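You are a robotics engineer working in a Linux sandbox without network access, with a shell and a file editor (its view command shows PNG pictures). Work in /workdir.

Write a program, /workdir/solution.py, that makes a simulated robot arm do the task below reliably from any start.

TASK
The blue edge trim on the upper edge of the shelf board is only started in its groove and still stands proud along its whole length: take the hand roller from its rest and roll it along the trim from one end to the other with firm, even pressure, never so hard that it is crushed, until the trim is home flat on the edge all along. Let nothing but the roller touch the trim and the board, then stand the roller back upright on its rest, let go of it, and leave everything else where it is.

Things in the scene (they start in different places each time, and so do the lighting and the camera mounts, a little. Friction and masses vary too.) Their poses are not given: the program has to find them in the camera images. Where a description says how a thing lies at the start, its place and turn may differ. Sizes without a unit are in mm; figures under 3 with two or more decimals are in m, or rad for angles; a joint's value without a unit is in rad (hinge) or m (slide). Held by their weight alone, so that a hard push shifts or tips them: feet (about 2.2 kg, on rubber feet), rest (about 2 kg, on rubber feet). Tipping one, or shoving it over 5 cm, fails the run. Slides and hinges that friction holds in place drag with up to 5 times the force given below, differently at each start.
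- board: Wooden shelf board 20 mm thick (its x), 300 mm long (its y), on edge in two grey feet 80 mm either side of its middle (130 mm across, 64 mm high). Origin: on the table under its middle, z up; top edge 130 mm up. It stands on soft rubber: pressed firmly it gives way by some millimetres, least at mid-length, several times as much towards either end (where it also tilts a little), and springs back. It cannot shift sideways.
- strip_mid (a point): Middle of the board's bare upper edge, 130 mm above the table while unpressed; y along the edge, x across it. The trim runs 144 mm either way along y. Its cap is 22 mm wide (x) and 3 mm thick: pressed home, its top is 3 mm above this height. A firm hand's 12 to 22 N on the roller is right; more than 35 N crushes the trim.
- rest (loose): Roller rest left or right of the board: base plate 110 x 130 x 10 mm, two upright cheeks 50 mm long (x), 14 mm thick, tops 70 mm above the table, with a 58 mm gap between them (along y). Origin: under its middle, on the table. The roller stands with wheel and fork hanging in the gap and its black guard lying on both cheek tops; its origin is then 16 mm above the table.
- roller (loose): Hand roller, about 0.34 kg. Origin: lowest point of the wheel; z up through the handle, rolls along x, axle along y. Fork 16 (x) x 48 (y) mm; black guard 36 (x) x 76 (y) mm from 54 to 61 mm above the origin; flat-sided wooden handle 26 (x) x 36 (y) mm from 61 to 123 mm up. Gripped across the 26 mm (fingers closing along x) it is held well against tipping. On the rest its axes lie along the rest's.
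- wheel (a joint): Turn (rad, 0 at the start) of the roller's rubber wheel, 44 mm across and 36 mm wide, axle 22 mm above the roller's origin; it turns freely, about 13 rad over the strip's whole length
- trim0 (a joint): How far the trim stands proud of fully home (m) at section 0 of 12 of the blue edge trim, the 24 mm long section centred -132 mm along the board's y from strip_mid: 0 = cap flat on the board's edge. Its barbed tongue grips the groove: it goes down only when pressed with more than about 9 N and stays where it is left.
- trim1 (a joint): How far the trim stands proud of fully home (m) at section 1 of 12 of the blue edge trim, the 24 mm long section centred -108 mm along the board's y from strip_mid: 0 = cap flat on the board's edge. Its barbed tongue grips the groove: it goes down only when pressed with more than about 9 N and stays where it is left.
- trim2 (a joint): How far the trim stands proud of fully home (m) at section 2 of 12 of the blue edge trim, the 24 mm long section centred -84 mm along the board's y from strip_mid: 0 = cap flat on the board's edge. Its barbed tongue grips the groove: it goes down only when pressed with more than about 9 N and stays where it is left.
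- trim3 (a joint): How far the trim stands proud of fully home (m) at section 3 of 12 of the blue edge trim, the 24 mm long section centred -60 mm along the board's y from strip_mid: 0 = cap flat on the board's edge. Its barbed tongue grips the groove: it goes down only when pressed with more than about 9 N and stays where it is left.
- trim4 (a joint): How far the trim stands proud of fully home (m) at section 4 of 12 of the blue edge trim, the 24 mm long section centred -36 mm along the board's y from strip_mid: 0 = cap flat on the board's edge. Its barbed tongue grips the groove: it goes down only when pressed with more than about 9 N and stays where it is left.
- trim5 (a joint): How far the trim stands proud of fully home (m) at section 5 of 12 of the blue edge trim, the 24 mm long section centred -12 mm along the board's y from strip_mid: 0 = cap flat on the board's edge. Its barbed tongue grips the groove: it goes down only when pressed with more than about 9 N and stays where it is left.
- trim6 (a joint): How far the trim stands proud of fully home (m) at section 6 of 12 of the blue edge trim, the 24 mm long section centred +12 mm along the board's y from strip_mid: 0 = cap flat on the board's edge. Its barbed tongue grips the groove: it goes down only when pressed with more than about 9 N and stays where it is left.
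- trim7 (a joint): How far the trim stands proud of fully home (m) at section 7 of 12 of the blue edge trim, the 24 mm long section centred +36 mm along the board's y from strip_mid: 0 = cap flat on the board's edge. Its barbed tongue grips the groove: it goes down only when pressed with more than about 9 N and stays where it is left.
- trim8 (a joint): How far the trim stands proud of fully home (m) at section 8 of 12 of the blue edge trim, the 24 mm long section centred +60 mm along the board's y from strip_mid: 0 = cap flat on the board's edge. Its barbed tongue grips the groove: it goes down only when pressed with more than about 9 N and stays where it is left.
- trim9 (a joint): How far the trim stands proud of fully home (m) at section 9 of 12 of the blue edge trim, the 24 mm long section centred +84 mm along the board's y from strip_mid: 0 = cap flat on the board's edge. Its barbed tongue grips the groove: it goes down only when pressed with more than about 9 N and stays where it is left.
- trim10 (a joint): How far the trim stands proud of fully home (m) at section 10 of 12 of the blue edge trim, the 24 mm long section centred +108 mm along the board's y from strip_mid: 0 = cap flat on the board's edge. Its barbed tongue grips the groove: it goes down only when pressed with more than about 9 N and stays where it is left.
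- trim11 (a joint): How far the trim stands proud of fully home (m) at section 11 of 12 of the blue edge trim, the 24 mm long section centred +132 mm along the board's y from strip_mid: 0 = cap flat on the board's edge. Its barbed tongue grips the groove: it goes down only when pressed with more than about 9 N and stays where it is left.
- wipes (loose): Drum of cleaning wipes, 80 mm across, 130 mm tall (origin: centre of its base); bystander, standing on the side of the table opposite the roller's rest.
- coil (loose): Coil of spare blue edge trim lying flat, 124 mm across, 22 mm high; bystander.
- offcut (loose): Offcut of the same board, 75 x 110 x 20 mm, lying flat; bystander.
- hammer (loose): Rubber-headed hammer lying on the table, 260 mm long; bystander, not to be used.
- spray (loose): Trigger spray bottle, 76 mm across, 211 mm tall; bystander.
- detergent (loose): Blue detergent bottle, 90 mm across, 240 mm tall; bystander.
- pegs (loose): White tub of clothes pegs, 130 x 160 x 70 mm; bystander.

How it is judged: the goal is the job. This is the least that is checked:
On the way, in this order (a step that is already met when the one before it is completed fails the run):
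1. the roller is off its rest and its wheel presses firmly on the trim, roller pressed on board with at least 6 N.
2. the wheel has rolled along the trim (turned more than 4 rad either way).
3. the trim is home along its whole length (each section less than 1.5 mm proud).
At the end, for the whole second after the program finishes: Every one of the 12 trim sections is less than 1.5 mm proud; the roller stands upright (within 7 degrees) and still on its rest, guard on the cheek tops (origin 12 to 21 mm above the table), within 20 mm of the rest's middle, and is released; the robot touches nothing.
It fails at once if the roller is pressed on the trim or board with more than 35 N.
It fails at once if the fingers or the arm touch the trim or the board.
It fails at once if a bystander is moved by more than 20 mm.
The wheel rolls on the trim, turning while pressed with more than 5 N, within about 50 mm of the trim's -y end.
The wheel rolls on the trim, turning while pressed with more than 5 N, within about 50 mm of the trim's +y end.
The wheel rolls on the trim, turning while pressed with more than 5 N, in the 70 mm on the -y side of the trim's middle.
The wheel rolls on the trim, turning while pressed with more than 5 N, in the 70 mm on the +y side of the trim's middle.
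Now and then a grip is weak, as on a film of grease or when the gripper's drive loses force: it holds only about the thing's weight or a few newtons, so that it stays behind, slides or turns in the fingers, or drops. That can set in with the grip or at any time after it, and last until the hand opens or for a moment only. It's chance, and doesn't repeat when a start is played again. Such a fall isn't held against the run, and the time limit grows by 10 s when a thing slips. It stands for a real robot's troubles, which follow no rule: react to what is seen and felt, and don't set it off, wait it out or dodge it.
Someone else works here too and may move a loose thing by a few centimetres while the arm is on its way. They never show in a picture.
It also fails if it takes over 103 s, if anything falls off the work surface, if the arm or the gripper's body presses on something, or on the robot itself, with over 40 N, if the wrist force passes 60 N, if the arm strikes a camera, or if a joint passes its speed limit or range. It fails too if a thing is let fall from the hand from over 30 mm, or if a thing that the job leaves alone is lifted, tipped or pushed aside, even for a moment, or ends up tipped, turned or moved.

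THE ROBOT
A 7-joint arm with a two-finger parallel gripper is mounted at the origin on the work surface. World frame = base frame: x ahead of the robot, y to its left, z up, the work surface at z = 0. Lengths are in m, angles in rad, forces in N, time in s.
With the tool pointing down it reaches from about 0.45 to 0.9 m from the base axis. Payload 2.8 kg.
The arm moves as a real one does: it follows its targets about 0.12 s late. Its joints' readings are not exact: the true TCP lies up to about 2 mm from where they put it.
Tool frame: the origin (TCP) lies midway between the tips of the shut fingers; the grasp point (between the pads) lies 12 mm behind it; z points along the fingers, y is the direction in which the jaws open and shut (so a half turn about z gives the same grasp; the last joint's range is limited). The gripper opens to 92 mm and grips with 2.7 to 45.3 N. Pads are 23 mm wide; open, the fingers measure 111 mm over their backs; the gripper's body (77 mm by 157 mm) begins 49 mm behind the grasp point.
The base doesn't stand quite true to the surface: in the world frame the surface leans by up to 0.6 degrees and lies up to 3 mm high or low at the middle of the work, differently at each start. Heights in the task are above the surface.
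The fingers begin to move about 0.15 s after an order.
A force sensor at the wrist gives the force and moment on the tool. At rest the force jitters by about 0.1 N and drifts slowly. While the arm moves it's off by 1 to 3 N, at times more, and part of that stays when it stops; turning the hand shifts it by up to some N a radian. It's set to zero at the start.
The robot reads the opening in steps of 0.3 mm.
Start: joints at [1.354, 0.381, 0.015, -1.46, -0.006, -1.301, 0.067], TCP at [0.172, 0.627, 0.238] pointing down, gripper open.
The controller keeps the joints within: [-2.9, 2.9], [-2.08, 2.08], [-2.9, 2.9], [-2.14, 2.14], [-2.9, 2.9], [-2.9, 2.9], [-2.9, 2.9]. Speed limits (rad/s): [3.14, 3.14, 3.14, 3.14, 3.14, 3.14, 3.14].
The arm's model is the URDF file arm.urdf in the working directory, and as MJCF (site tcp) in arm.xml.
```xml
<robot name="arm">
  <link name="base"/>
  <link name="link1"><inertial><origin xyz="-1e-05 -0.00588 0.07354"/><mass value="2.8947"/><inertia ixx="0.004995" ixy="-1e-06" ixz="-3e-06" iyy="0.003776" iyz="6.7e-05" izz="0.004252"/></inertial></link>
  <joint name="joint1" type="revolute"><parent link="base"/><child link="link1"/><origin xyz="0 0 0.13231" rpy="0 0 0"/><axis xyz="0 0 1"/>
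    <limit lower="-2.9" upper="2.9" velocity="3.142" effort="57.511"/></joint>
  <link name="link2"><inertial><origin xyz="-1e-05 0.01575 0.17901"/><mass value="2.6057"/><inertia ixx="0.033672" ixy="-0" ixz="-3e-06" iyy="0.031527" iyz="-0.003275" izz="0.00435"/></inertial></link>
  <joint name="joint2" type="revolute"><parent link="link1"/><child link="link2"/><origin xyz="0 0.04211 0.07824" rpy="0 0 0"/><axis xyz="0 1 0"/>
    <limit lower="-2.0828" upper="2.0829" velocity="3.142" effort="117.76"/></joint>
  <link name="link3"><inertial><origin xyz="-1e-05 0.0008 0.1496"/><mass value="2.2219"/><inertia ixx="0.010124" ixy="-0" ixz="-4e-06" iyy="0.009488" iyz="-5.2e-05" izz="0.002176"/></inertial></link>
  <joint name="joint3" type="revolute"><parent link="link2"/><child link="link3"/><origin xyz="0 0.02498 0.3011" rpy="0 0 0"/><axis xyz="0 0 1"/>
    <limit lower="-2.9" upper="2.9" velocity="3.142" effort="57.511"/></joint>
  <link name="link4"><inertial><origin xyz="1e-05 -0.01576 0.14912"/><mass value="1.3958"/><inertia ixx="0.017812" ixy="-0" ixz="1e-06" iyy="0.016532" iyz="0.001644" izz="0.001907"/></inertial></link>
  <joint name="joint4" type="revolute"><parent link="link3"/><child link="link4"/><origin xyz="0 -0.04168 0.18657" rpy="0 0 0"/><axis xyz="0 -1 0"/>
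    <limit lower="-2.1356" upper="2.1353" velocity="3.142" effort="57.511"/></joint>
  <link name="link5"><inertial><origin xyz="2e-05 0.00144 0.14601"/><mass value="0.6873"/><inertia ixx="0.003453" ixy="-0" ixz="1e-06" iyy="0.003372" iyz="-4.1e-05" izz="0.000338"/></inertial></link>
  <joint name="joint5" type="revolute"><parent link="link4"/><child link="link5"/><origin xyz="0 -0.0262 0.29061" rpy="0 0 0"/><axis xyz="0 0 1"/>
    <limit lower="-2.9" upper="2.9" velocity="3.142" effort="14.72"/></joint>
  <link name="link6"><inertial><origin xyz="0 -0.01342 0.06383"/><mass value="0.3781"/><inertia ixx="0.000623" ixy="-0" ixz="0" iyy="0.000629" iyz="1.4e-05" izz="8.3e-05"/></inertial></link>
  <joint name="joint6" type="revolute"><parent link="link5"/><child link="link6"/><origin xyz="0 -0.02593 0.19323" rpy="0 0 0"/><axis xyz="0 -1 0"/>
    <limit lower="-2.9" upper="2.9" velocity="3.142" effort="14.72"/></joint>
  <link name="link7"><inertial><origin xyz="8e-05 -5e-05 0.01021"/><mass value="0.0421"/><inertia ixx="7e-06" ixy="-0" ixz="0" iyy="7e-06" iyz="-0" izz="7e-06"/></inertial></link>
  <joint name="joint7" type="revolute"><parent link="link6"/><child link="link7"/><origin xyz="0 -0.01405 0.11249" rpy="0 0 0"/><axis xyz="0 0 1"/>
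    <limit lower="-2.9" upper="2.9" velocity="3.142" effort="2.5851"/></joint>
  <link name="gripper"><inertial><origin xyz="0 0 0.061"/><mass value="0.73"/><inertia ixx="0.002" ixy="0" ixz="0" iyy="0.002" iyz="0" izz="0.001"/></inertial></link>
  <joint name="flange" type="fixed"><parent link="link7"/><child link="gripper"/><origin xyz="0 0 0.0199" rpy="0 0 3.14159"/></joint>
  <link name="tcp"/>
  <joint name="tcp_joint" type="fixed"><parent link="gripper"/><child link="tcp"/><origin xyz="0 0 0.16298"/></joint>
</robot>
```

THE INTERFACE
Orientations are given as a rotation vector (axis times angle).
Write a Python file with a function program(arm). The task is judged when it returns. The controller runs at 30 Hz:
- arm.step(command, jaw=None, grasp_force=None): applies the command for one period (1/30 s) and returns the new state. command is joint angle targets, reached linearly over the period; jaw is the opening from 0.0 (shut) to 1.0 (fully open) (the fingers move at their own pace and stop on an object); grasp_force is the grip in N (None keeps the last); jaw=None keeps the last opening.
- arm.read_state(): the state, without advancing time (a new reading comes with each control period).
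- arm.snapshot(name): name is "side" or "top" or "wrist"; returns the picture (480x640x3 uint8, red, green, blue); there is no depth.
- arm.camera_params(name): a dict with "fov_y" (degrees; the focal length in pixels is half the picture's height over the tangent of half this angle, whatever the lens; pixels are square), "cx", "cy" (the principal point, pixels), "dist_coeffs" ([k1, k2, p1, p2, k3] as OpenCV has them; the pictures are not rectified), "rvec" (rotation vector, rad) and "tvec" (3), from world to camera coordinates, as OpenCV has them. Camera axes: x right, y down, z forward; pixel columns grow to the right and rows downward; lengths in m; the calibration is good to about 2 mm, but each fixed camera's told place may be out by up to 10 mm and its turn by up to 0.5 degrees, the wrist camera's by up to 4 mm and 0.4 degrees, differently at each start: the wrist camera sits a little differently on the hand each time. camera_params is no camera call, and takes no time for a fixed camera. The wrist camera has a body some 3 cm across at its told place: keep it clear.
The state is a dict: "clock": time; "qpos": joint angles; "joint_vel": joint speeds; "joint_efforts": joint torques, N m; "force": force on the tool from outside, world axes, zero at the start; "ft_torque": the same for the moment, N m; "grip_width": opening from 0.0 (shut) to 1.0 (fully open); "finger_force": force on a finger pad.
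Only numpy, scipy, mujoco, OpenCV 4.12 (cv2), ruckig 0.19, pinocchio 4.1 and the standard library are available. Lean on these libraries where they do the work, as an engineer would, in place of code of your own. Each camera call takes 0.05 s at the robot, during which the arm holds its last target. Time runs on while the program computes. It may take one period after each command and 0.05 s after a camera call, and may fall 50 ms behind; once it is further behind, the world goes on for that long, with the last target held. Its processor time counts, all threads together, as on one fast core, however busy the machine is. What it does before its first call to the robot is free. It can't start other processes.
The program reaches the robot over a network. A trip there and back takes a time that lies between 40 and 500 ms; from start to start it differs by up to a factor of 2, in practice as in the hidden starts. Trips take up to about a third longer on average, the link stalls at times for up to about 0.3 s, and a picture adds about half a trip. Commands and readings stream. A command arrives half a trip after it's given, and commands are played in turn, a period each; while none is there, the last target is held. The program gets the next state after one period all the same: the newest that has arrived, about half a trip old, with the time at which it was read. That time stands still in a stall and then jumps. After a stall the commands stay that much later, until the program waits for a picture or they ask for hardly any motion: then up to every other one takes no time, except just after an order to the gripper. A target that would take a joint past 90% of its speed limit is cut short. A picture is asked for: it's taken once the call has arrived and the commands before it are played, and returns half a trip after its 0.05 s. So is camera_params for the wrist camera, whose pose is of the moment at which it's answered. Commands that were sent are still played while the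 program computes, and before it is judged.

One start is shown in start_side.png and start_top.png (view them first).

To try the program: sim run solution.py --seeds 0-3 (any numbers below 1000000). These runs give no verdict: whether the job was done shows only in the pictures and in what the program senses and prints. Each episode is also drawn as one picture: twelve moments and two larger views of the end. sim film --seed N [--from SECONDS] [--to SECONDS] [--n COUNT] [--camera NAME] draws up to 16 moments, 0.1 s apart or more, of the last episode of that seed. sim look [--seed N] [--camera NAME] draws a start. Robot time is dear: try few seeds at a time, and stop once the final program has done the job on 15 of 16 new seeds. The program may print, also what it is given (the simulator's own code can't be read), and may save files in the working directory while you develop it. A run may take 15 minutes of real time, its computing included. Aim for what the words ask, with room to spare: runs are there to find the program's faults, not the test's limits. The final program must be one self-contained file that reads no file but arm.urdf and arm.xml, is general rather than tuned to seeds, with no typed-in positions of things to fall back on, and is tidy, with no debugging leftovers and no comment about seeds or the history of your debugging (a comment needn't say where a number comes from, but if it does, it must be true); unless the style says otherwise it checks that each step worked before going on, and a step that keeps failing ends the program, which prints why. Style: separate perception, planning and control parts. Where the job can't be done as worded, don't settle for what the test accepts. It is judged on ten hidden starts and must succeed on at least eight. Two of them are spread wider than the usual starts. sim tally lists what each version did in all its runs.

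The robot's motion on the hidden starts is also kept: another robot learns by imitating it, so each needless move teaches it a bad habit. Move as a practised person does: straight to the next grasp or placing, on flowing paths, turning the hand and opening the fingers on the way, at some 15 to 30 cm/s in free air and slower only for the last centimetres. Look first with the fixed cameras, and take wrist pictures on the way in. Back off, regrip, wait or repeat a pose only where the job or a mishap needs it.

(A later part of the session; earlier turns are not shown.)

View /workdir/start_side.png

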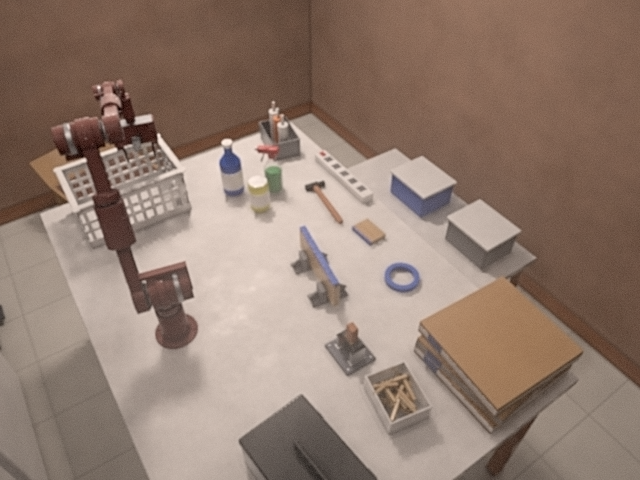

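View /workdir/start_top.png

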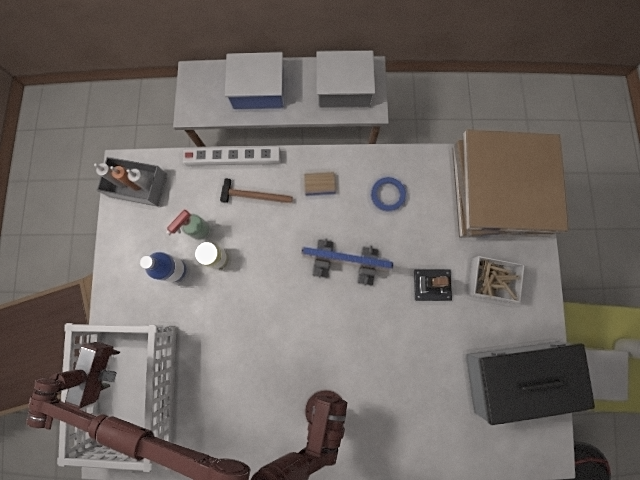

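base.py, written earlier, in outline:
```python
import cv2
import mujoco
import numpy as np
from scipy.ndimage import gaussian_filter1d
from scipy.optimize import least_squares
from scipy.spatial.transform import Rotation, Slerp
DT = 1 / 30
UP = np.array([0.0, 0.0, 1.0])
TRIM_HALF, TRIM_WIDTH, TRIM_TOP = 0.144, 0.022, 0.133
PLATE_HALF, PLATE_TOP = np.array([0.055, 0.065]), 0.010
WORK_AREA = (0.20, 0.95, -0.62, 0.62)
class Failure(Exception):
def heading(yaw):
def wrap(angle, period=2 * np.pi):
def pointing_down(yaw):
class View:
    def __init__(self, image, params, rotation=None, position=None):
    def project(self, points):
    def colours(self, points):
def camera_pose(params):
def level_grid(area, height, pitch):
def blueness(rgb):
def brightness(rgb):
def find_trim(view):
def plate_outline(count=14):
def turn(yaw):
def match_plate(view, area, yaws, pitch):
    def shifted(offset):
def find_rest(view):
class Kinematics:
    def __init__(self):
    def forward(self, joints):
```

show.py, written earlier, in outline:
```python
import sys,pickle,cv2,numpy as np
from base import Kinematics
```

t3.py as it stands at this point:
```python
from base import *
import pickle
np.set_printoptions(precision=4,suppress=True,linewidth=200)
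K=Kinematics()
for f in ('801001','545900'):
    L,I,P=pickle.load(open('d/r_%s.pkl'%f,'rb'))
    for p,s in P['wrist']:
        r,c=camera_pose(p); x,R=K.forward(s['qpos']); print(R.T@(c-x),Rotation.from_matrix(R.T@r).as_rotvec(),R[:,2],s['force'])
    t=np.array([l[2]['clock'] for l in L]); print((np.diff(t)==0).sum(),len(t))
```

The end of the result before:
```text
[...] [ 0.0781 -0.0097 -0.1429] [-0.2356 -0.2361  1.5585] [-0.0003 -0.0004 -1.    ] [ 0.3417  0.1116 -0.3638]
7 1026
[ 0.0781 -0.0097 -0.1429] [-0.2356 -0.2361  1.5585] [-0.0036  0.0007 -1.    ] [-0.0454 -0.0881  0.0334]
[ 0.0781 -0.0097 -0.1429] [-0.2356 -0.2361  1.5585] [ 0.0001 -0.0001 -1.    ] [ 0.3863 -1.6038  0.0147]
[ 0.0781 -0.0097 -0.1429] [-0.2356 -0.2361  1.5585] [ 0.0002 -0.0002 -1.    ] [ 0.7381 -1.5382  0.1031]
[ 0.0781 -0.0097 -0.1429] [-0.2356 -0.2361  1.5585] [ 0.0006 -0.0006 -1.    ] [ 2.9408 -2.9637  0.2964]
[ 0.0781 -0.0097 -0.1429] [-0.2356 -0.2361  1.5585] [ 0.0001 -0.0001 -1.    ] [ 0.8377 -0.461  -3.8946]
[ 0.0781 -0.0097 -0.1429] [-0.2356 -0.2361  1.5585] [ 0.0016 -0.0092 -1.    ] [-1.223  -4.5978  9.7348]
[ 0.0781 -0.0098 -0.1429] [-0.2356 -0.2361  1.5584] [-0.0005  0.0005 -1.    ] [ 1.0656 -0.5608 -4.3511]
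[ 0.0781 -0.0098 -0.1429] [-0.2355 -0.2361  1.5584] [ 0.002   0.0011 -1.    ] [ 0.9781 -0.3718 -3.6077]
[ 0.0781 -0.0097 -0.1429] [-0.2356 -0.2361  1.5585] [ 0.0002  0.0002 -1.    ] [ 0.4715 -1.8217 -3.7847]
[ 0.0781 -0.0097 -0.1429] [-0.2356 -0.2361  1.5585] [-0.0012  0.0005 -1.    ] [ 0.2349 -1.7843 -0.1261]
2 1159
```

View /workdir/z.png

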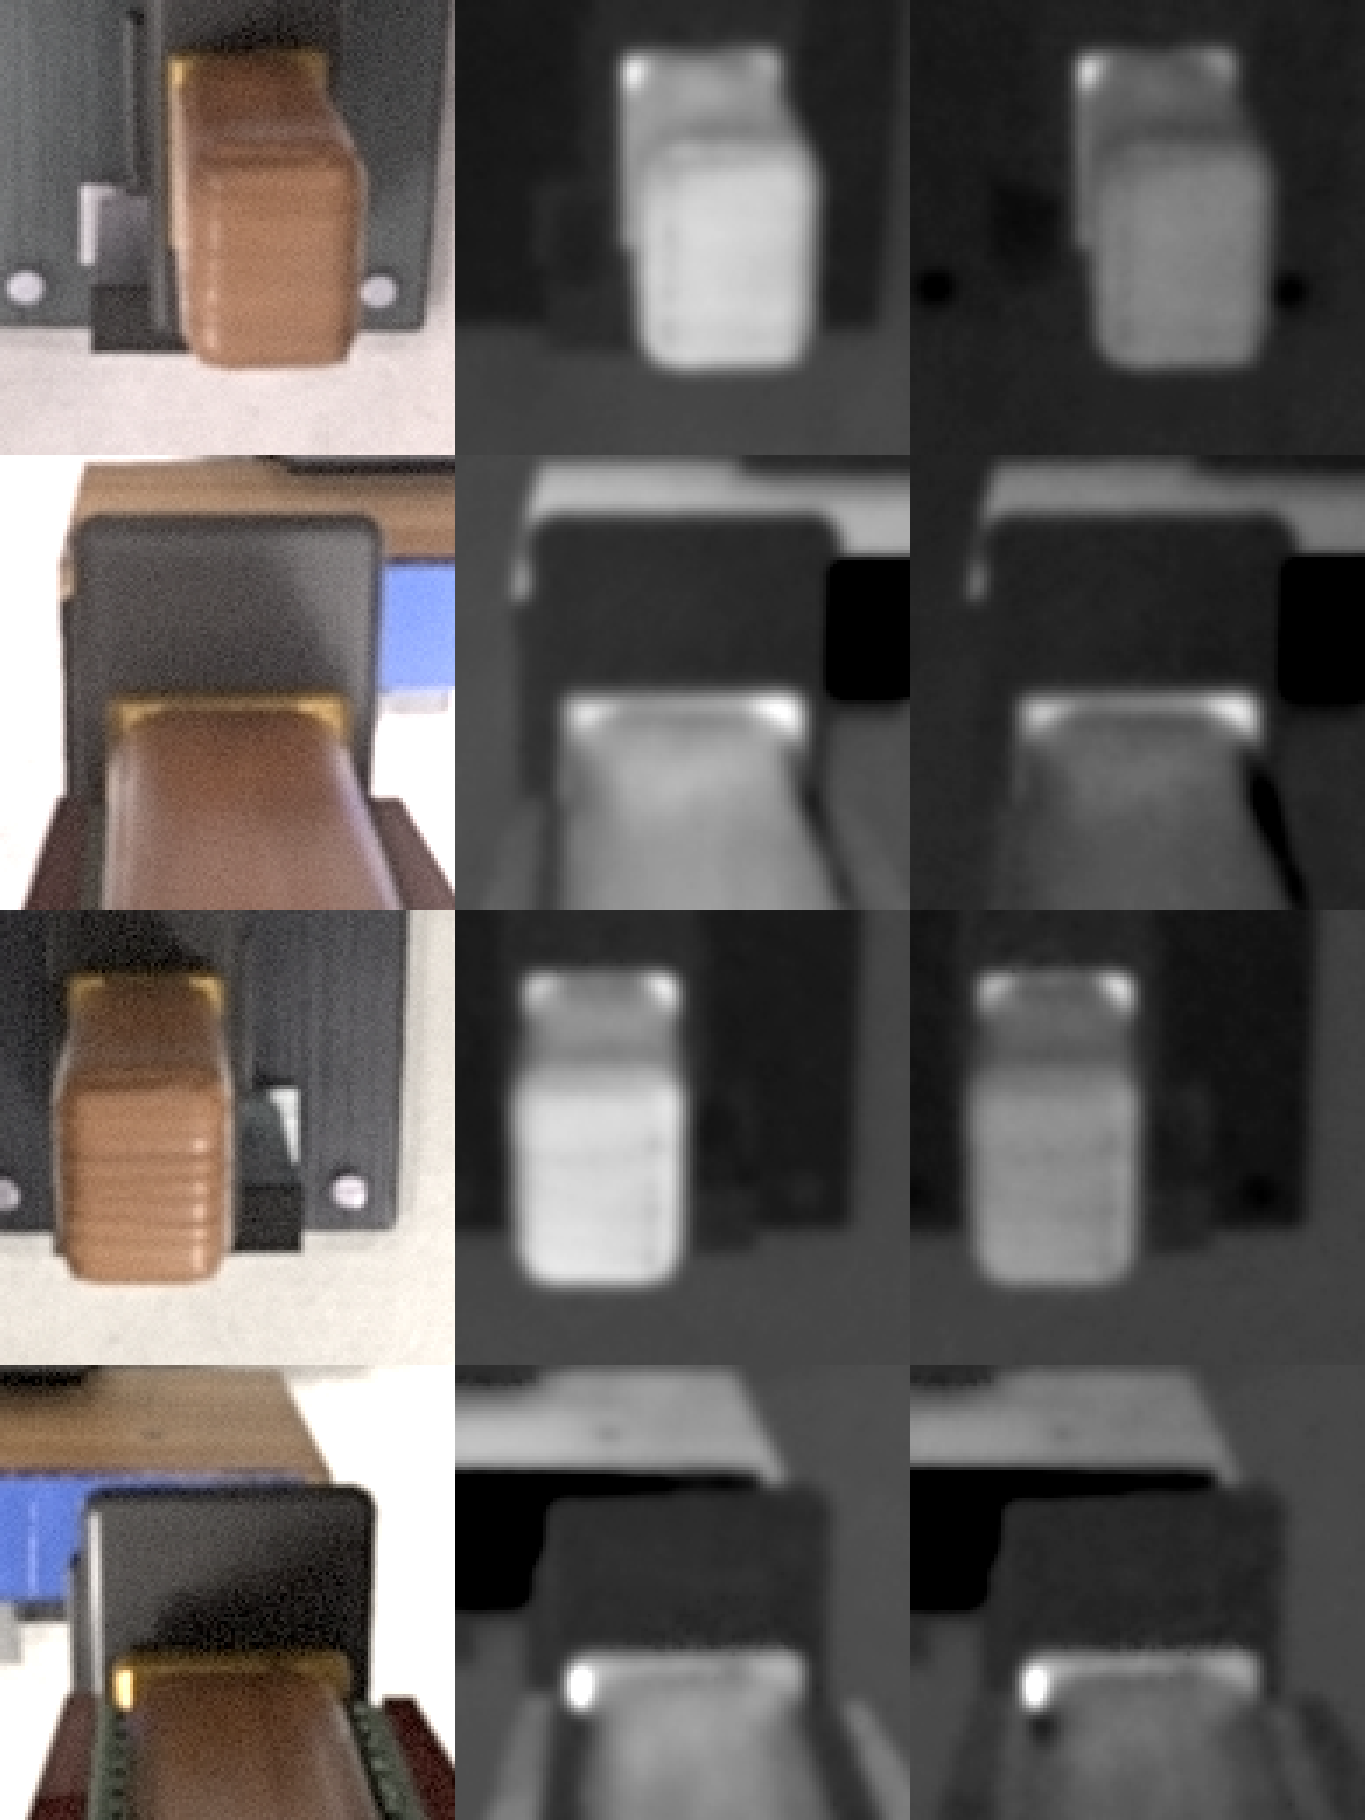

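```bash
cd /workdir; cat > a_head.py <<'E'
"""Roll the edge trim of a shelf board home with a hand roller, then put the roller back."""
from dataclasses import dataclass, replace
from itertools import product

import cv2
import mujoco
import numpy as np
from scipy.ndimage import gaussian_filter1d, uniform_filter1d
from scipy.optimize import least_squares
from scipy.spatial.transform import Rotation, Slerp
from scipy.stats import siegelslopes

cv2.setNumThreads(1)

DT = 1 / 30
UP = np.array([0.0, 0.0, 1.0])
WORK_AREA = (0.20, 0.95, -0.62, 0.62)  # x and y limits of the table area that is searched

# Trim
TRIM_HALF, TRIM_WIDTH, TRIM_TOP, TRIM_PROUD = 0.144, 0.022, 0.133, 0.004
SECTION = 0.024
SECTIONS = (np.arange(12) - 5.5) * SECTION

# Rest; a seated roller has its lowest point SEAT above the table
PLATE_HALF, PLATE_TOP, CHEEK_TOP, SEAT = (0.055, 0.065), 0.010, 0.070, 0.016

# Roller, heights above its lowest point; the collar is the brass band at the foot of the handle
GUARD_TOP, HANDLE_TOP, HANDLE_THICK, HANDLE_WIDE = 0.061, 0.123, 0.026, 0.036
COLLAR_WIDTH, COLLAR_FRONT = 0.0275, 0.0187
GRIP_HEIGHT = 0.069

# Gripper
JAW_SPAN, GRIP_FORCE = 0.092, 45.0


class Failure(Exception):
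    """A step cannot be done; the message says why."""


def heading(yaw):
    return np.array([np.cos(yaw), np.sin(yaw), 0.0])


def turn(yaw):
    return np.column_stack([heading(yaw), heading(yaw + np.pi / 2), UP])


def at_height(point, height):
    return np.array([point[0], point[1], height])


def box_corners(*limits):
    return np.array(list(product(*limits)))


@dataclass
class Spot:
    """Where a thing stands: its origin on the table and its turn about the vertical."""
    origin: np.ndarray
    yaw: float

    @property
    def x(self):
        return heading(self.yaw)

    @property
    def y(self):
        return heading(self.yaw + np.pi / 2)

    def to_world(self, points):
        return np.asarray(points) @ turn(self.yaw).T + self.origin

    def to_local(self, points):
        return (points - self.origin) @ turn(self.yaw)


E
cat > b_perc.py <<'E'
# ---------------------------------------------------------------- perception

def camera_pose(params):
    rotation = Rotation.from_rotvec(params["rvec"]).as_matrix().T
    return -rotation @ np.asarray(params["tvec"]), rotation


class View:
    """A picture and its camera, sampled at world points. What cannot be seen reads as NaN."""

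    def __init__(self, image, params, pose=None):
        self.image = image.astype(np.float32)
        self.focal = image.shape[0] / 2 / np.tan(np.radians(params["fov_y"]) / 2)
        self.centre = np.array([params["cx"], params["cy"]])
        self.distortion = params["dist_coeffs"]
        self.position, self.rotation = pose or camera_pose(params)

    def project(self, points):
        local = (points - self.position) @ self.rotation
        depth = np.maximum(local[..., 2], 1e-3)
        x, y = local[..., 0] / depth, local[..., 1] / depth
        k1, k2, p1, p2, k3 = self.distortion
        r2 = np.minimum(x * x + y * y, 2.0)
        radial = 1 + r2 * (k1 + r2 * (k2 + r2 * k3))
        u = x * radial + 2 * p1 * x * y + p2 * (r2 + 2 * x * x)
        v = y * radial + 2 * p2 * x * y + p1 * (r2 + 2 * y * y)
        return np.stack([u, v], -1) * self.focal + self.centre

    def hide(self, corners):
        """Blank out what lies behind the convex body with these corners."""
        hull = cv2.convexHull(self.project(corners).astype(np.int32))
        cv2.fillConvexPoly(self.image, hull, (np.nan,) * 3)

    def colours(self, grid):
        pixels = self.project(grid).astype(np.float32)
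        return cv2.remap(self.image, pixels, None, cv2.INTER_LINEAR, borderValue=(np.nan,) * 3)


def brightness(rgb):
    return np.log(rgb.mean(-1) + 10)


def blueness(rgb):
    return (rgb[..., 2] - rgb[..., 0]) / (rgb[..., 2] + rgb[..., 0] + 20)


def warmth(rgb):
    return -blueness(rgb)


def level_grid(xs, ys, height):
    x, y = np.meshgrid(xs, ys, indexing="ij")
    return np.stack([x, y, np.full_like(x, height)], -1)


def area_grid(area, height, pitch):
    return level_grid(np.arange(area[0], area[1], pitch), np.arange(area[2], area[3], pitch), height)


def rise(values, sigma, axis):
    """Size of the step in the values along an axis; zero where it cannot be seen."""
    return np.nan_to_num(gaussian_filter1d(values, sigma, axis, order=1, truncate=3)) * sigma * np.sqrt(2 * np.pi)


def peaks(profiles, offsets):
    """Place (between samples) and height of the maximum of each row."""
    rows, k = np.arange(len(profiles)), profiles[:, 1:-1].argmax(1) + 1
    before, top, after = (profiles[rows, k + d] for d in (-1, 0, 1))
    shift = np.clip((after - before) / np.maximum(2 * (2 * top - before - after), 1e-9), -1, 1)
    return offsets[k] + shift * (offsets[1] - offsets[0]), top


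def find_board(view):
    """The board under the blue bar of the trim's size, with its x axis pointing away from the robot."""
    pitch = 0.003
    grid = area_grid(WORK_AREA, TRIM_TOP + TRIM_PROUD, pitch)
    blue = blueness(view.colours(grid))
    bars = []
    for threshold in (0.14, 0.07):
        count, labels, stats, _ = cv2.connectedComponentsWithStats(np.uint8(blue - np.nanmedian(blue) > threshold))
        for label in range(1, count):
            if 0.5 < stats[label, cv2.CC_STAT_AREA] * pitch ** 2 / (2 * TRIM_HALF * TRIM_WIDTH) < 4:
                bars.append(longest_bar(grid[labels == label], TRIM_WIDTH + 2 * pitch))
    bars = [bar for bar in bars if abs(bar[0] - 2 * TRIM_HALF) < 0.05]
    if not bars:
        return None
    _, centre, axis = min(bars, key=lambda bar: abs(bar[0] - 2 * TRIM_HALF))
    across = np.cross(axis, UP)
    across *= np.sign(across @ centre)
    return Spot(at_height(centre, 0.0), np.arctan2(across[1], across[0]))


def longest_bar(points, width):
    """Length, centre and direction of the straight band of this width that holds most of the points."""
    band = points[:0]
    for yaw in np.radians(np.arange(0, 180, 2)):
        across = points @ heading(yaw)
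        order = np.argsort(across)
        stops = np.searchsorted(across[order], across[order] + width)
        first = (stops - np.arange(len(order))).argmax()
        if stops[first] - first > len(band):
            band = points[order[first:stops[first]]]
    centre = band.mean(0)
    axis = np.linalg.svd(band - centre, full_matrices=False)[2][0]
    ends = np.percentile((band - centre) @ axis, [1, 99])
    return ends[1] - ends[0], centre + axis * ends.mean(), axis


def refine_board(view, board):
    """Fit the board to the trim's long edges and its visible ends in a wrist picture."""
    pitch, height = 0.0005, TRIM_TOP + TRIM_PROUD
    across, along = np.arange(-0.045, 0.045, pitch), np.arange(-0.13, 0.13, 0.004)
    steps = rise(blueness(view.colours(board.to_world(level_grid(across, along, height)))), 2, 0).T
    half = round(TRIM_WIDTH / 2 / pitch)
    middle, strength = peaks(np.minimum(steps[:, :-2 * half], -steps[:, 2 * half:]), across[half:-half])
    seen = strength > 0.06
    if seen.sum() < 20:
        return None
    slope, shift = siegelslopes(middle[seen], along[seen])
    board = Spot(board.to_world([shift, 0, 0]), board.yaw - np.arctan(slope))

    offsets, ends = np.arange(-0.035, 0.035, pitch), []
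    for sign in (-1, 1):
        grid = level_grid(np.linspace(-0.008, 0.008, 9), sign * (TRIM_HALF + offsets), height)
        blue = blueness(view.colours(board.to_world(grid))).mean(0, keepdims=True)
        (offset,), (strength,) = peaks(-rise(blue, 2, 1), offsets)
        if strength > 0.12:
            ends.append((sign * board.to_local(view.position)[1], sign * offset))
    if not ends:
        return None
    _, nearest_end_shift = max(ends)
    return Spot(board.to_world([0, nearest_end_shift, 0]), board.yaw)


def trim_steps(view, board):
    """How far each section stands above the line of the others, from the parallax of the cap's far edge."""
    across = np.arange(-0.006, 0.006, 0.0002) - TRIM_WIDTH / 2
    along = (SECTIONS[:, None] + np.linspace(-0.008, 0.008, 24)).ravel()
    colours = view.colours(board.to_world(level_grid(across, along, TRIM_TOP)))
    profiles = (colours[..., 2] - colours[..., 0]).T.reshape(len(SECTIONS), -1, len(across)).mean(1)
    edge, strength = peaks(rise(profiles, 4, 1), across)
    seen = (strength > 15) & np.isfinite(profiles).all(1)
    if seen.sum() < len(SECTIONS) / 2:
        return np.full(len(SECTIONS), np.nan)
    slope, shift = siegelslopes(edge[seen], SECTIONS[seen])
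    camera = board.to_local(view.position)
    steps = (shift + slope * SECTIONS - edge) * (camera[2] - TRIM_TOP) / (camera[0] + TRIM_WIDTH / 2)
    return np.where(seen, steps, np.nan)


def plate_outline():
    """Points on the rim of the rest's base plate and their outward normals."""
    points, normals = [], []
    for axis, sign, share in product((0, 1), (-1, 1), np.linspace(-0.85, 0.85, 14)):
        normal, tangent = sign * np.eye(3)[axis], np.eye(3)[1 - axis]
        points.append(normal * PLATE_HALF[axis] + tangent * share * PLATE_HALF[1 - axis] + UP * PLATE_TOP)
        normals.append(normal)
    return np.array(points), np.array(normals)


def match_plate(view, area, yaws, pitch):
    """The best match (score up to 1, spot) of the dark base plate's outline within an area."""
    margin, gap = int(0.09 / pitch), 0.004 / pitch
    grid = area_grid(np.add(area, np.array([-1, 1, -1, 1]) * margin * pitch), PLATE_TOP, pitch)
    light = brightness(view.colours(grid))
    grid = grid[margin:-margin, margin:-margin]
    rows, cols = grid.shape[:2]

    def contrast(direction):
        ahead, behind = (cv2.warpAffine(light, np.float32([[1, 0, d[1]], [0, 1, d[0]]]), light.shape[::-1],
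                                        borderMode=cv2.BORDER_REPLICATE) for d in (-gap * direction, gap * direction))
        return cv2.patchNaNs(np.clip((ahead - behind) / 0.3, -1, 1), 0)

    points, normals = plate_outline()
    scores = np.zeros((len(yaws), rows, cols), np.float32)
    for score, yaw in zip(scores, yaws):
        axes = turn(yaw).T
        contrasts = contrast(axes[0]), contrast(axes[1])
        for (i, j, _), normal in zip(np.rint(points @ axes / pitch).astype(int) + margin, normals):
            accumulate = np.add if normal.sum() > 0 else np.subtract
            accumulate(score, contrasts[int(normal[1] != 0)][i:i + rows, j:j + cols], out=score)
    k, i, j = np.unravel_index(scores.argmax(), scores.shape)
    return scores[k, i, j] / len(points), Spot(at_height(grid[i, j], 0.0), yaws[k])


def find_rest(view):
    """The rest anywhere on the table, in an overhead picture."""
    score, rest = match_plate(view, WORK_AREA, np.radians(np.arange(-90, 90, 4)), 0.004)
    return rest if score > 0.65 else None


def refine_rest(view, rest):
    """Fit the rest to its plate's rim in a wrist picture; it may have been moved since it was last seen."""
    area = np.repeat(rest.origin[:2], 2) + np.array([-1, 1, -1, 1]) * 0.08
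    score, rest = match_plate(view, area, rest.yaw + np.radians(np.arange(-32, 33, 4)), 0.003)
    if score < 0.45:
        return None
    points, normals = plate_outline()
    offsets = np.arange(-0.007, 0.007, 0.0004)
    rays = rest.to_world(points[:, None] + normals[:, None] * offsets[:, None])
    found, strength = peaks(rise(brightness(view.colours(rays)), 1.5, 1), offsets)
    rim = rest.to_world(points + normals * found[:, None])

    def spot(change):
        return Spot(rest.origin + change[:3], rest.yaw + change[3])

    def misfit(change):
        moved = rim + (view.position - rim) * change[2] / (view.position[2] - PLATE_TOP)
        errors = ((spot(change).to_local(moved) - points) * normals).sum(1)
        return np.append(errors[strength > 0.12], 0.1 * change[2])

    limits = np.array([0.01, 0.01, 0.012, 0.1])
    return spot(least_squares(misfit, np.zeros(4), loss="soft_l1", f_scale=0.0004, bounds=(-limits, limits)).x)


def find_roller(view, expected, front, reach):
    """Lowest point of an upright roller near the expected one, from the edge of its collar against the guard.

    `front` is the level direction from the roller's middle to the narrow side that faces the camera.
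    Returns the point at the expected height and the point at the height that the collar's size implies.
    """
    pitch = 0.00025
    frame = Spot(expected + front * COLLAR_FRONT, np.arctan2(front[1], front[0]))
    ahead, aside = np.arange(-reach, reach, pitch), np.arange(-0.034, 0.034, pitch)
    warm = warmth(view.colours(frame.to_world(level_grid(ahead, aside, GUARD_TOP))))
    edge = np.cumsum(-rise(warm, 2, 0), 1)
    flank = uniform_filter1d(rise(warm, 2, 1), 9, 0, origin=4)
    best = (0.0,)
    for width in range(round(0.7 * COLLAR_WIDTH / pitch), round(1.15 * COLLAR_WIDTH / pitch)):
        sides = (edge[:, width:] - edge[:, :-width]) / width, flank[:, :-width], -flank[:, width:]
        score = np.prod(np.maximum(sides, 0), 0)
        i, j = np.unravel_index(score.argmax(), score.shape)
        best = max(best, (np.cbrt(score[i, j]), ahead[i], aside[j] + width * pitch / 2, width * pitch))
    if best[0] < 0.08:
        return None
    _, x, y, width = best
    print('   collar %.2f w %.2f' % (best[0], width * 1e3))  #DBG
    level = frame.to_world([x, y, GUARD_TOP])
    sized = view.position + (level - view.position) * COLLAR_WIDTH / width
    return [point - front * COLLAR_FRONT - UP * GUARD_TOP for point in (level, sized)]


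E
cat a_head.py b_perc.py > perc.py
cat > t4.py <<'E'
from perc import *
from base import Kinematics
import pickle,time
np.set_printoptions(precision=4,suppress=True,linewidth=200)
K=Kinematics()
for f in ('801001','545900'):
    L,I,P=pickle.load(open('d/r_%s.pkl'%f,'rb'))
    top=View(I[0][1],P['top'][0][0]); t=time.time(); b=find_board(top); r=find_rest(top); print(b,r,time.time()-t)
    for k,(i,(p,s)) in enumerate(zip([i for i in I if i[0]=='wrist'],P['wrist'][1:])):
        v=View(i[1],p); x,R=K.forward(s['qpos']); t=time.time()
        if k in(0,1,8):
            rr=refine_rest(v,r); ro=find_roller(v,at_height(rr.origin,SEAT),R[:,0],.015); print(k,rr,rr.to_local(np.array(ro)).ravel())
        else:
            ro=find_roller(v,x-UP*GRIP_HEIGHT,R[:,0],.025); print(k,'hand',((np.array(ro)-x)@R).ravel())
            v.hide(x+box_corners((-.044,.044),(-.022,.022),(-.01,.02))@R.T)
            if k in (2,7): print(refine_rest(v,r))
            else:
                bb=refine_board(v,b); print(bb)
                if k==6: print(trim_steps(v,bb)*1e3)
                if k==3: print(trim_steps(v,b)*1e3)
        print('   t',round(time.time()-t,3))
E
python3 t4.py
```

```text
Spot(origin=array([0.5552, 0.002 , 0.    ]), yaw=np.float64(-0.25264420502344653)) Spot(origin=array([0.468, 0.336, 0.   ]), yaw=np.float64(-0.24434609527920614)) 0.34778594970703125
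Traceback (most recent call last):
  File "/workdir/t4.py", line 12, in <module>
    rr=refine_rest(v,r); ro=find_roller(v,at_height(rr.origin,SEAT),R[:,0],.015); print(k,rr,rr.to_local(np.array(ro)).ravel())
                                                                                             ~~~~~~~~~~~^^^^^^^^^^^^^^
  File "/workdir/perc.py", line 74, in to_local
    return (points - self.origin) @ turn(self.yaw)
            ~~~~~~~^~~~~~~~~~~~~
TypeError: unsupported operand type(s) for -: 'NoneType' and 'float'
```

```bash
cd /workdir; sed -i 's/if best\[0\] < 0.08/if best[0] < 0.04/' b_perc.py; cat a_head.py b_perc.py > perc.py; python3 t4.py
```

```text
Spot(origin=array([0.5552, 0.002 , 0.    ]), yaw=np.float64(-0.25264420502344653)) Spot(origin=array([0.468, 0.336, 0.   ]), yaw=np.float64(-0.24434609527920614)) 0.3690524101257324
   collar 0.07 w 27.75
0 Spot(origin=array([ 0.4712,  0.3385, -0.0027]), yaw=np.float64(-0.2677412193679738)) [0.0041 0.0026 0.0187 0.0039 0.0031 0.0209]
   t 0.043
   collar 0.09 w 28.00
1 Spot(origin=array([ 0.4718,  0.3382, -0.0033]), yaw=np.float64(-0.2632496221640249)) [0.0045 0.0011 0.0193 0.0043 0.0021 0.022 ]
   t 0.041
   collar 0.10 w 27.50
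2 hand [ 0.0046 -0.0005  0.069   0.0046 -0.0005  0.069 ]
Spot(origin=array([ 0.4718,  0.3383, -0.0036]), yaw=np.float64(-0.26521815604664134))
   t 0.057
   collar 0.10 w 27.00
3 hand [ 0.0043 -0.001   0.069   0.0032 -0.0008  0.0718]
None
[nan nan nan nan nan nan nan nan nan nan nan nan]
   t 0.035
   collar 0.12 w 31.25
4 hand [ 0.0039 -0.0034  0.069   0.0105 -0.0041  0.0509]
None
   t 0.032
   collar 0.10 w 27.00
5 hand [ 0.0042 -0.001   0.069   0.0032 -0.0009  0.0718]
None
   t 0.032
   collar 0.10 w 27.25
6 hand [ 0.0042 -0.0009  0.069   0.0037 -0.0008  0.0704]
Spot(origin=array([0.5617, 0.001 , 0.    ]), yaw=np.float64(-0.25261489305995977))
[ 0.3196 -0.2983 -0.2953  0.3385     nan     nan     nan     nan  0.2953 -1.0286 -1.1735  1.9605]
   t 0.035
   collar 0.10 w 28.25
7 hand [ 0.0042 -0.0014  0.069   0.0057 -0.0016  0.065 ]
Spot(origin=array([ 0.4717,  0.3381, -0.0042]), yaw=np.float64(-0.26506853665624647))
   t 0.053
   collar 0.07 w 28.00
8 Spot(origin=array([ 0.4723,  0.3387, -0.002 ]), yaw=np.float64(-0.26285674611163534)) [-0.0026  0.0031  0.018  -0.0028  0.0041  0.0224]
   t 0.044
Spot(origin=array([0.6084, 0.0251, 0.    ]), yaw=np.float64(-0.1359907382232342)) Spot(origin=array([ 0.464, -0.348,  0.   ]), yaw=np.float64(-0.3839724354387525)) 0.3107016086578369
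   collar 0.08 w 25.75
0 Spot(origin=array([ 0.4678, -0.3519, -0.0108]), yaw=np.float64(-0.371506104774127)) [ 0.0069 -0.0016  0.0268  0.0071  0.0022  0.01  ]
   t 0.047
   collar 0.12 w 26.50
1 Spot(origin=array([ 0.4674, -0.3523, -0.0093]), yaw=np.float64(-0.37416455628992157)) [ 0.007  -0.0011  0.0253  0.0069  0.0012  0.0196]
   t 0.05
   collar 0.13 w 25.00
2 hand [-0.0018 -0.0004  0.069  -0.0079  0.0005  0.0841]
Spot(origin=array([ 0.4675, -0.3521, -0.0103]), yaw=np.float64(-0.37121972869205383))
   t 0.061
   collar 0.12 w 24.00
3 hand [-0.0015 -0.0005  0.069  -0.0104  0.0008  0.091 ]
None
[    nan     nan  0.5452  0.     -0.2242 -0.2142  1.2894 -0.2342  0.8404     nan     nan     nan]
   t 0.034
   collar 0.12 w 24.25
4 hand [-0.0019 -0.0012  0.069  -0.0101 -0.      0.0892]
Spot(origin=array([0.6151, 0.0293, 0.    ]), yaw=np.float64(-0.15129155424705354))
   t 0.032
   collar 0.13 w 24.75
5 hand [-0.0015 -0.0003  0.069  -0.0082  0.0007  0.0858]
None
   t 0.031
   collar 0.14 w 31.25
6 hand [ 0.0166 -0.0013  0.069   0.0217 -0.0023  0.0509]
Spot(origin=array([0.6107, 0.0016, 0.    ]), yaw=np.float64(-0.1316693573239848))
[    nan  1.3565 -0.4062 -0.053   0.77       nan     nan     nan     nan  1.4116  0.     -0.234 ]
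   t 0.034
   collar 0.14 w 25.25
7 hand [-0.0017 -0.0004  0.069  -0.0072  0.0005  0.0824]
Spot(origin=array([ 0.4674, -0.3525, -0.0117]), yaw=np.float64(-0.3721264770826115))
   t 0.054
   collar 0.10 w 25.75
8 Spot(origin=array([ 0.4683, -0.3523, -0.0096]), yaw=np.float64(-0.3712842162686501)) [ 0.0021 -0.0006  0.0256  0.0017  0.0036  0.0089]
   t 0.04
```

```bash
cd /workdir; cat > t5.py <<'E'
from perc import *
from base import Kinematics
from show import plot
import pickle,time
K=Kinematics();o=[];z=[]
for f in ('801001','545900'):
    L,I,P=pickle.load(open('d/r_%s.pkl'%f,'rb'))
    top=View(I[0][1],P['top'][0][0]); b=find_board(top)
    W=list(zip([i for i in I if i[0]=='wrist'],P['wrist'][1:]))
    i,(p,s)=W[6]; view=View(i[1],p); board=refine_board(view,b)
    across = np.arange(-0.004, 0.004, 0.0002) - TRIM_WIDTH / 2; along=np.arange(-.14,.14,.0005)
    c=view.colours(board.to_world(level_grid(across, along, TRIM_TOP)))
    E=[peaks(rise(uniform_filter1d(F.T,5,0),4,1),across)[0]*1e3 for F in (-c[...,0],-c@[.3,.59,.11],c[...,2]-c[...,0])]
    o.append(plot(along*100,[np.clip(np.array(E).T,np.median(E)-2,np.median(E)+1)],[f],W=1560,H=300))
    z.append(np.hstack([cv2.resize(np.clip(warmth(W[k][0][1][190:320,280:410].astype(np.float32))*500+50,0,255).astype(np.uint8),None,fx=3,fy=3) for k in (0,3,4,7)]))
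cv2.imwrite('z.png',np.vstack(o+[cv2.cvtColor(a,8) for a in z]))
E
python3 t5.py
```

View /workdir/z.png

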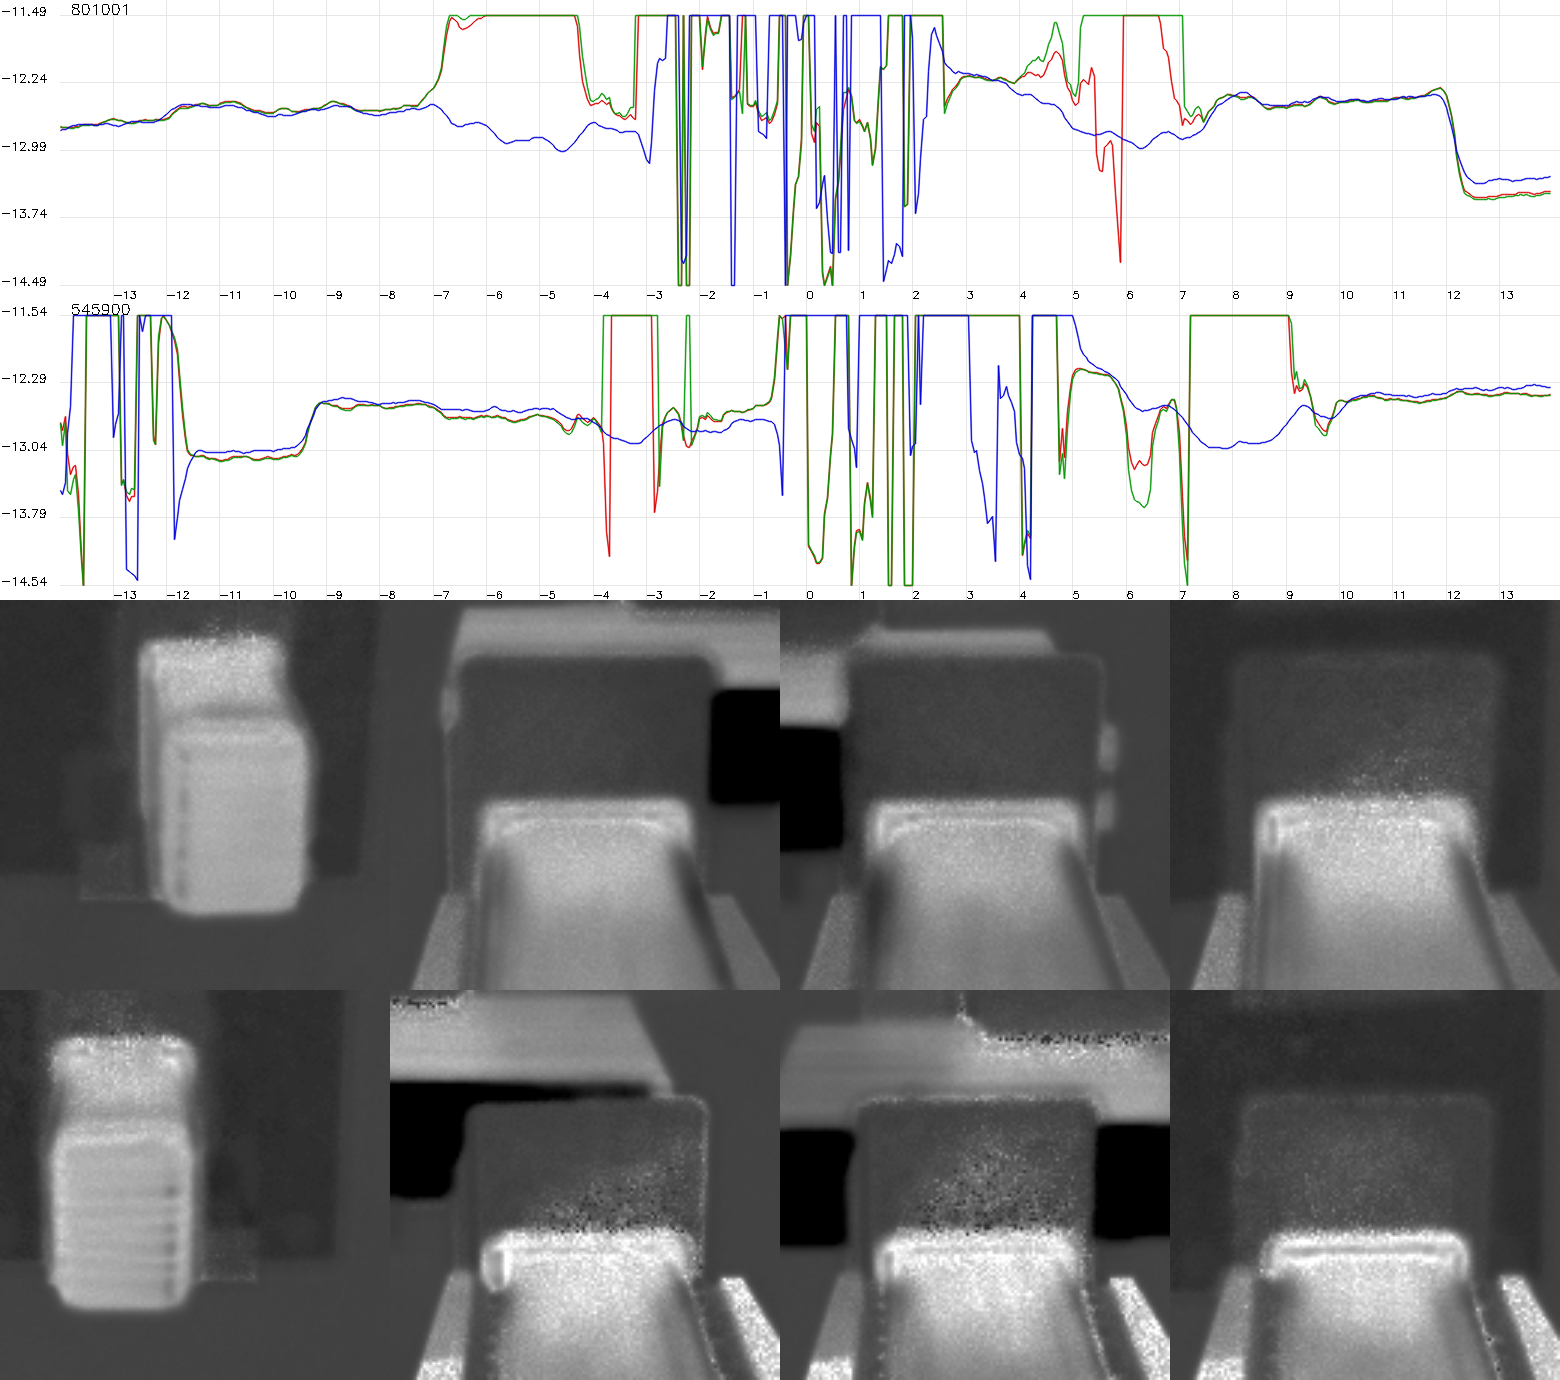

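```bash
cd /workdir; python3 - <<'E'
s=open('b_perc.py').read()
s=s.replace("    return -blueness(rgb)\n","    return np.clip(rgb[..., 0] - rgb[..., 2], 0, 60)\n")
s=s.replace("if best[0] < 0.04","if best[0] < 6").replace("-rise(warm, 2, 0)","-rise(warm, 3, 0)").replace("rise(warm, 2, 1), 9, 0, origin=4","rise(warm, 3, 1), 13, 0, origin=6")
s=s.replace("""        blue = blueness(view.colours(board.to_world(grid))).mean(0, keepdims=True)
        (offset,), (strength,) = peaks(-rise(blue, 2, 1), offsets)
        if strength > 0.12:""","""        blue = blueness(view.colours(board.to_world(grid))).mean(0, keepdims=True)
        (offset,), (strength,) = peaks(-rise(np.clip(blue - neutral, 0, 0.12), 3, 1), offsets)
        if strength > 0.05:""")
s=s.replace("""    steps = rise(blueness(view.colours(board.to_world(level_grid(across, along, height)))), 2, 0).T
""","""    blue = blueness(view.colours(board.to_world(level_grid(across, along, height))))
    neutral, steps = np.nanmedian(blue), rise(blue, 2, 0).T
""")
a=s.index("    across = np.arange(-0.006"); b=s.index("    if seen.sum() < len(SECTIONS)")
s=s[:a]+'''    across = np.arange(-0.006, 0.003, 0.0002) - TRIM_WIDTH / 2
    along = (SECTIONS[:, None] + np.linspace(-0.008, 0.008, 24)).ravel()
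    red = view.colours(board.to_world(level_grid(across, along, TRIM_TOP)))[..., 0].T
    edges, strength = peaks(-rise(red, 4, 1), across)
    backdrop = red[np.arange(len(red)), np.searchsorted(across, edges - 0.0015)]
    clear = (strength > 15) & np.isfinite(red).all(1) & (backdrop > 0.85 * np.nanmedian(backdrop))
    edges, clear = edges.reshape(len(SECTIONS), -1), clear.reshape(len(SECTIONS), -1)
    edge, seen = np.ma.median(np.ma.array(edges, mask=~clear), 1).filled(0), clear.mean(1) > 0.5
'''+s[b:]
s=s.replace("rise(brightness(view.colours(rays)), 1.5, 1)","rise(view.colours(rays).mean(-1), 1.5, 1)").replace("strength > 0.12], 0.1 * change[2]","strength > 12], 0.03 * change[2]")
open('b_perc.py','w').write(s)
E
sed -i 's/0.133, 0.004/0.133, 0.003/' a_head.py; cat a_head.py b_perc.py > perc.py; python3 t4.py | grep -v '  t '
```

```text
Spot(origin=array([0.5554, 0.0021, 0.    ]), yaw=np.float64(-0.25335557882419885)) Spot(origin=array([0.468, 0.336, 0.   ]), yaw=np.float64(-0.24434609527920614)) 0.3029060363769531
   collar 15.48 w 28.25
0 Spot(origin=array([ 0.4713,  0.339 , -0.0011]), yaw=np.float64(-0.2712800629444877)) [0.0044 0.0004 0.0171 0.0039 0.0018 0.0236]
   collar 21.55 w 28.00
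1 Spot(origin=array([ 0.472,  0.339, -0.003]), yaw=np.float64(-0.26638946155961524)) [0.0035 0.0001 0.019  0.0033 0.0012 0.0217]
   collar 25.45 w 28.00
2 hand [ 0.0036 -0.0013  0.069   0.0046 -0.0014  0.0663]
Spot(origin=array([ 0.4724,  0.3401, -0.0032]), yaw=np.float64(-0.26678777635042294))
   collar 23.22 w 27.00
3 hand [ 0.0035 -0.001   0.069   0.0025 -0.0008  0.0718]
None
[nan nan nan nan nan nan nan nan nan nan nan nan]
   collar 21.02 w 27.50
4 hand [ 0.0032 -0.0013  0.069   0.0032 -0.0013  0.069 ]
None
   collar 20.29 w 27.50
5 hand [ 0.0037 -0.0013  0.069   0.0037 -0.0013  0.069 ]
None
   collar 23.70 w 27.25
6 hand [ 0.0037 -0.0012  0.069   0.0032 -0.0011  0.0704]
Spot(origin=array([0.5617, 0.0027, 0.    ]), yaw=np.float64(-0.25227196570192273))
[ 0.4807 -0.0762  0.         nan     nan     nan     nan     nan     nan  0.     -0.0996  3.2431]
   collar 21.15 w 27.75
7 hand [ 0.0035 -0.0011  0.069   0.004  -0.0012  0.0676]
Spot(origin=array([ 0.4718,  0.339 , -0.0037]), yaw=np.float64(-0.27059760408387645))
   collar 16.53 w 28.50
8 Spot(origin=array([ 0.4724,  0.3391, -0.0007]), yaw=np.float64(-0.26560334671279395)) [-0.0022  0.0011  0.0167 -0.0025  0.003   0.0253]
Spot(origin=array([0.6085, 0.0251, 0.    ]), yaw=np.float64(-0.13680502342818793)) Spot(origin=array([ 0.464, -0.348,  0.   ]), yaw=np.float64(-0.3839724354387525)) 0.2850186824798584
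   collar 17.01 w 27.50
0 Spot(origin=array([ 0.4678, -0.3522, -0.0094]), yaw=np.float64(-0.3712471421296949)) [0.006  0.0004 0.0254 0.006  0.0004 0.0254]
   collar 28.66 w 26.75
1 Spot(origin=array([ 0.4675, -0.3525, -0.0086]), yaw=np.float64(-0.3761144527772739)) [ 0.0066 -0.      0.0246  0.0066  0.0017  0.0204]
   collar 25.28 w 26.75
2 hand [-0.0028 -0.0006  0.069  -0.0045 -0.0003  0.0732]
Spot(origin=array([ 0.4675, -0.3523, -0.0097]), yaw=np.float64(-0.3721645489013347))
   collar 22.67 w 27.25
3 hand [-0.0028 -0.0009  0.069  -0.0033 -0.0008  0.0704]
None
[nan nan nan nan nan nan nan nan nan nan nan nan]
   collar 19.40 w 26.75
4 hand [-0.0029 -0.0012  0.069  -0.0047 -0.001   0.0732]
Spot(origin=array([0.6149, 0.0299, 0.    ]), yaw=np.float64(-0.15101955577747153))
   collar 20.40 w 27.00
5 hand [-0.0027 -0.0007  0.069  -0.0039 -0.0005  0.0718]
None
   collar 22.44 w 27.25
6 hand [-0.0026 -0.0008  0.069  -0.0032 -0.0007  0.0704]
Spot(origin=array([0.6136, 0.0262, 0.    ]), yaw=np.float64(-0.13089295889277197))
[ 1.1487 -0.4862  0.         nan     nan     nan     nan     nan     nan  0.     -0.0609  4.9258]
   collar 24.04 w 26.50
7 hand [-0.0027 -0.0007  0.069  -0.0051 -0.0004  0.0747]
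Spot(origin=array([ 0.4676, -0.3528, -0.01  ]), yaw=np.float64(-0.37746247184882253))
   collar 16.71 w 27.25
8 Spot(origin=array([ 0.4683, -0.3525, -0.0085]), yaw=np.float64(-0.3720054646806974)) [0.0022 0.0011 0.0245 0.0021 0.0017 0.0223]
```

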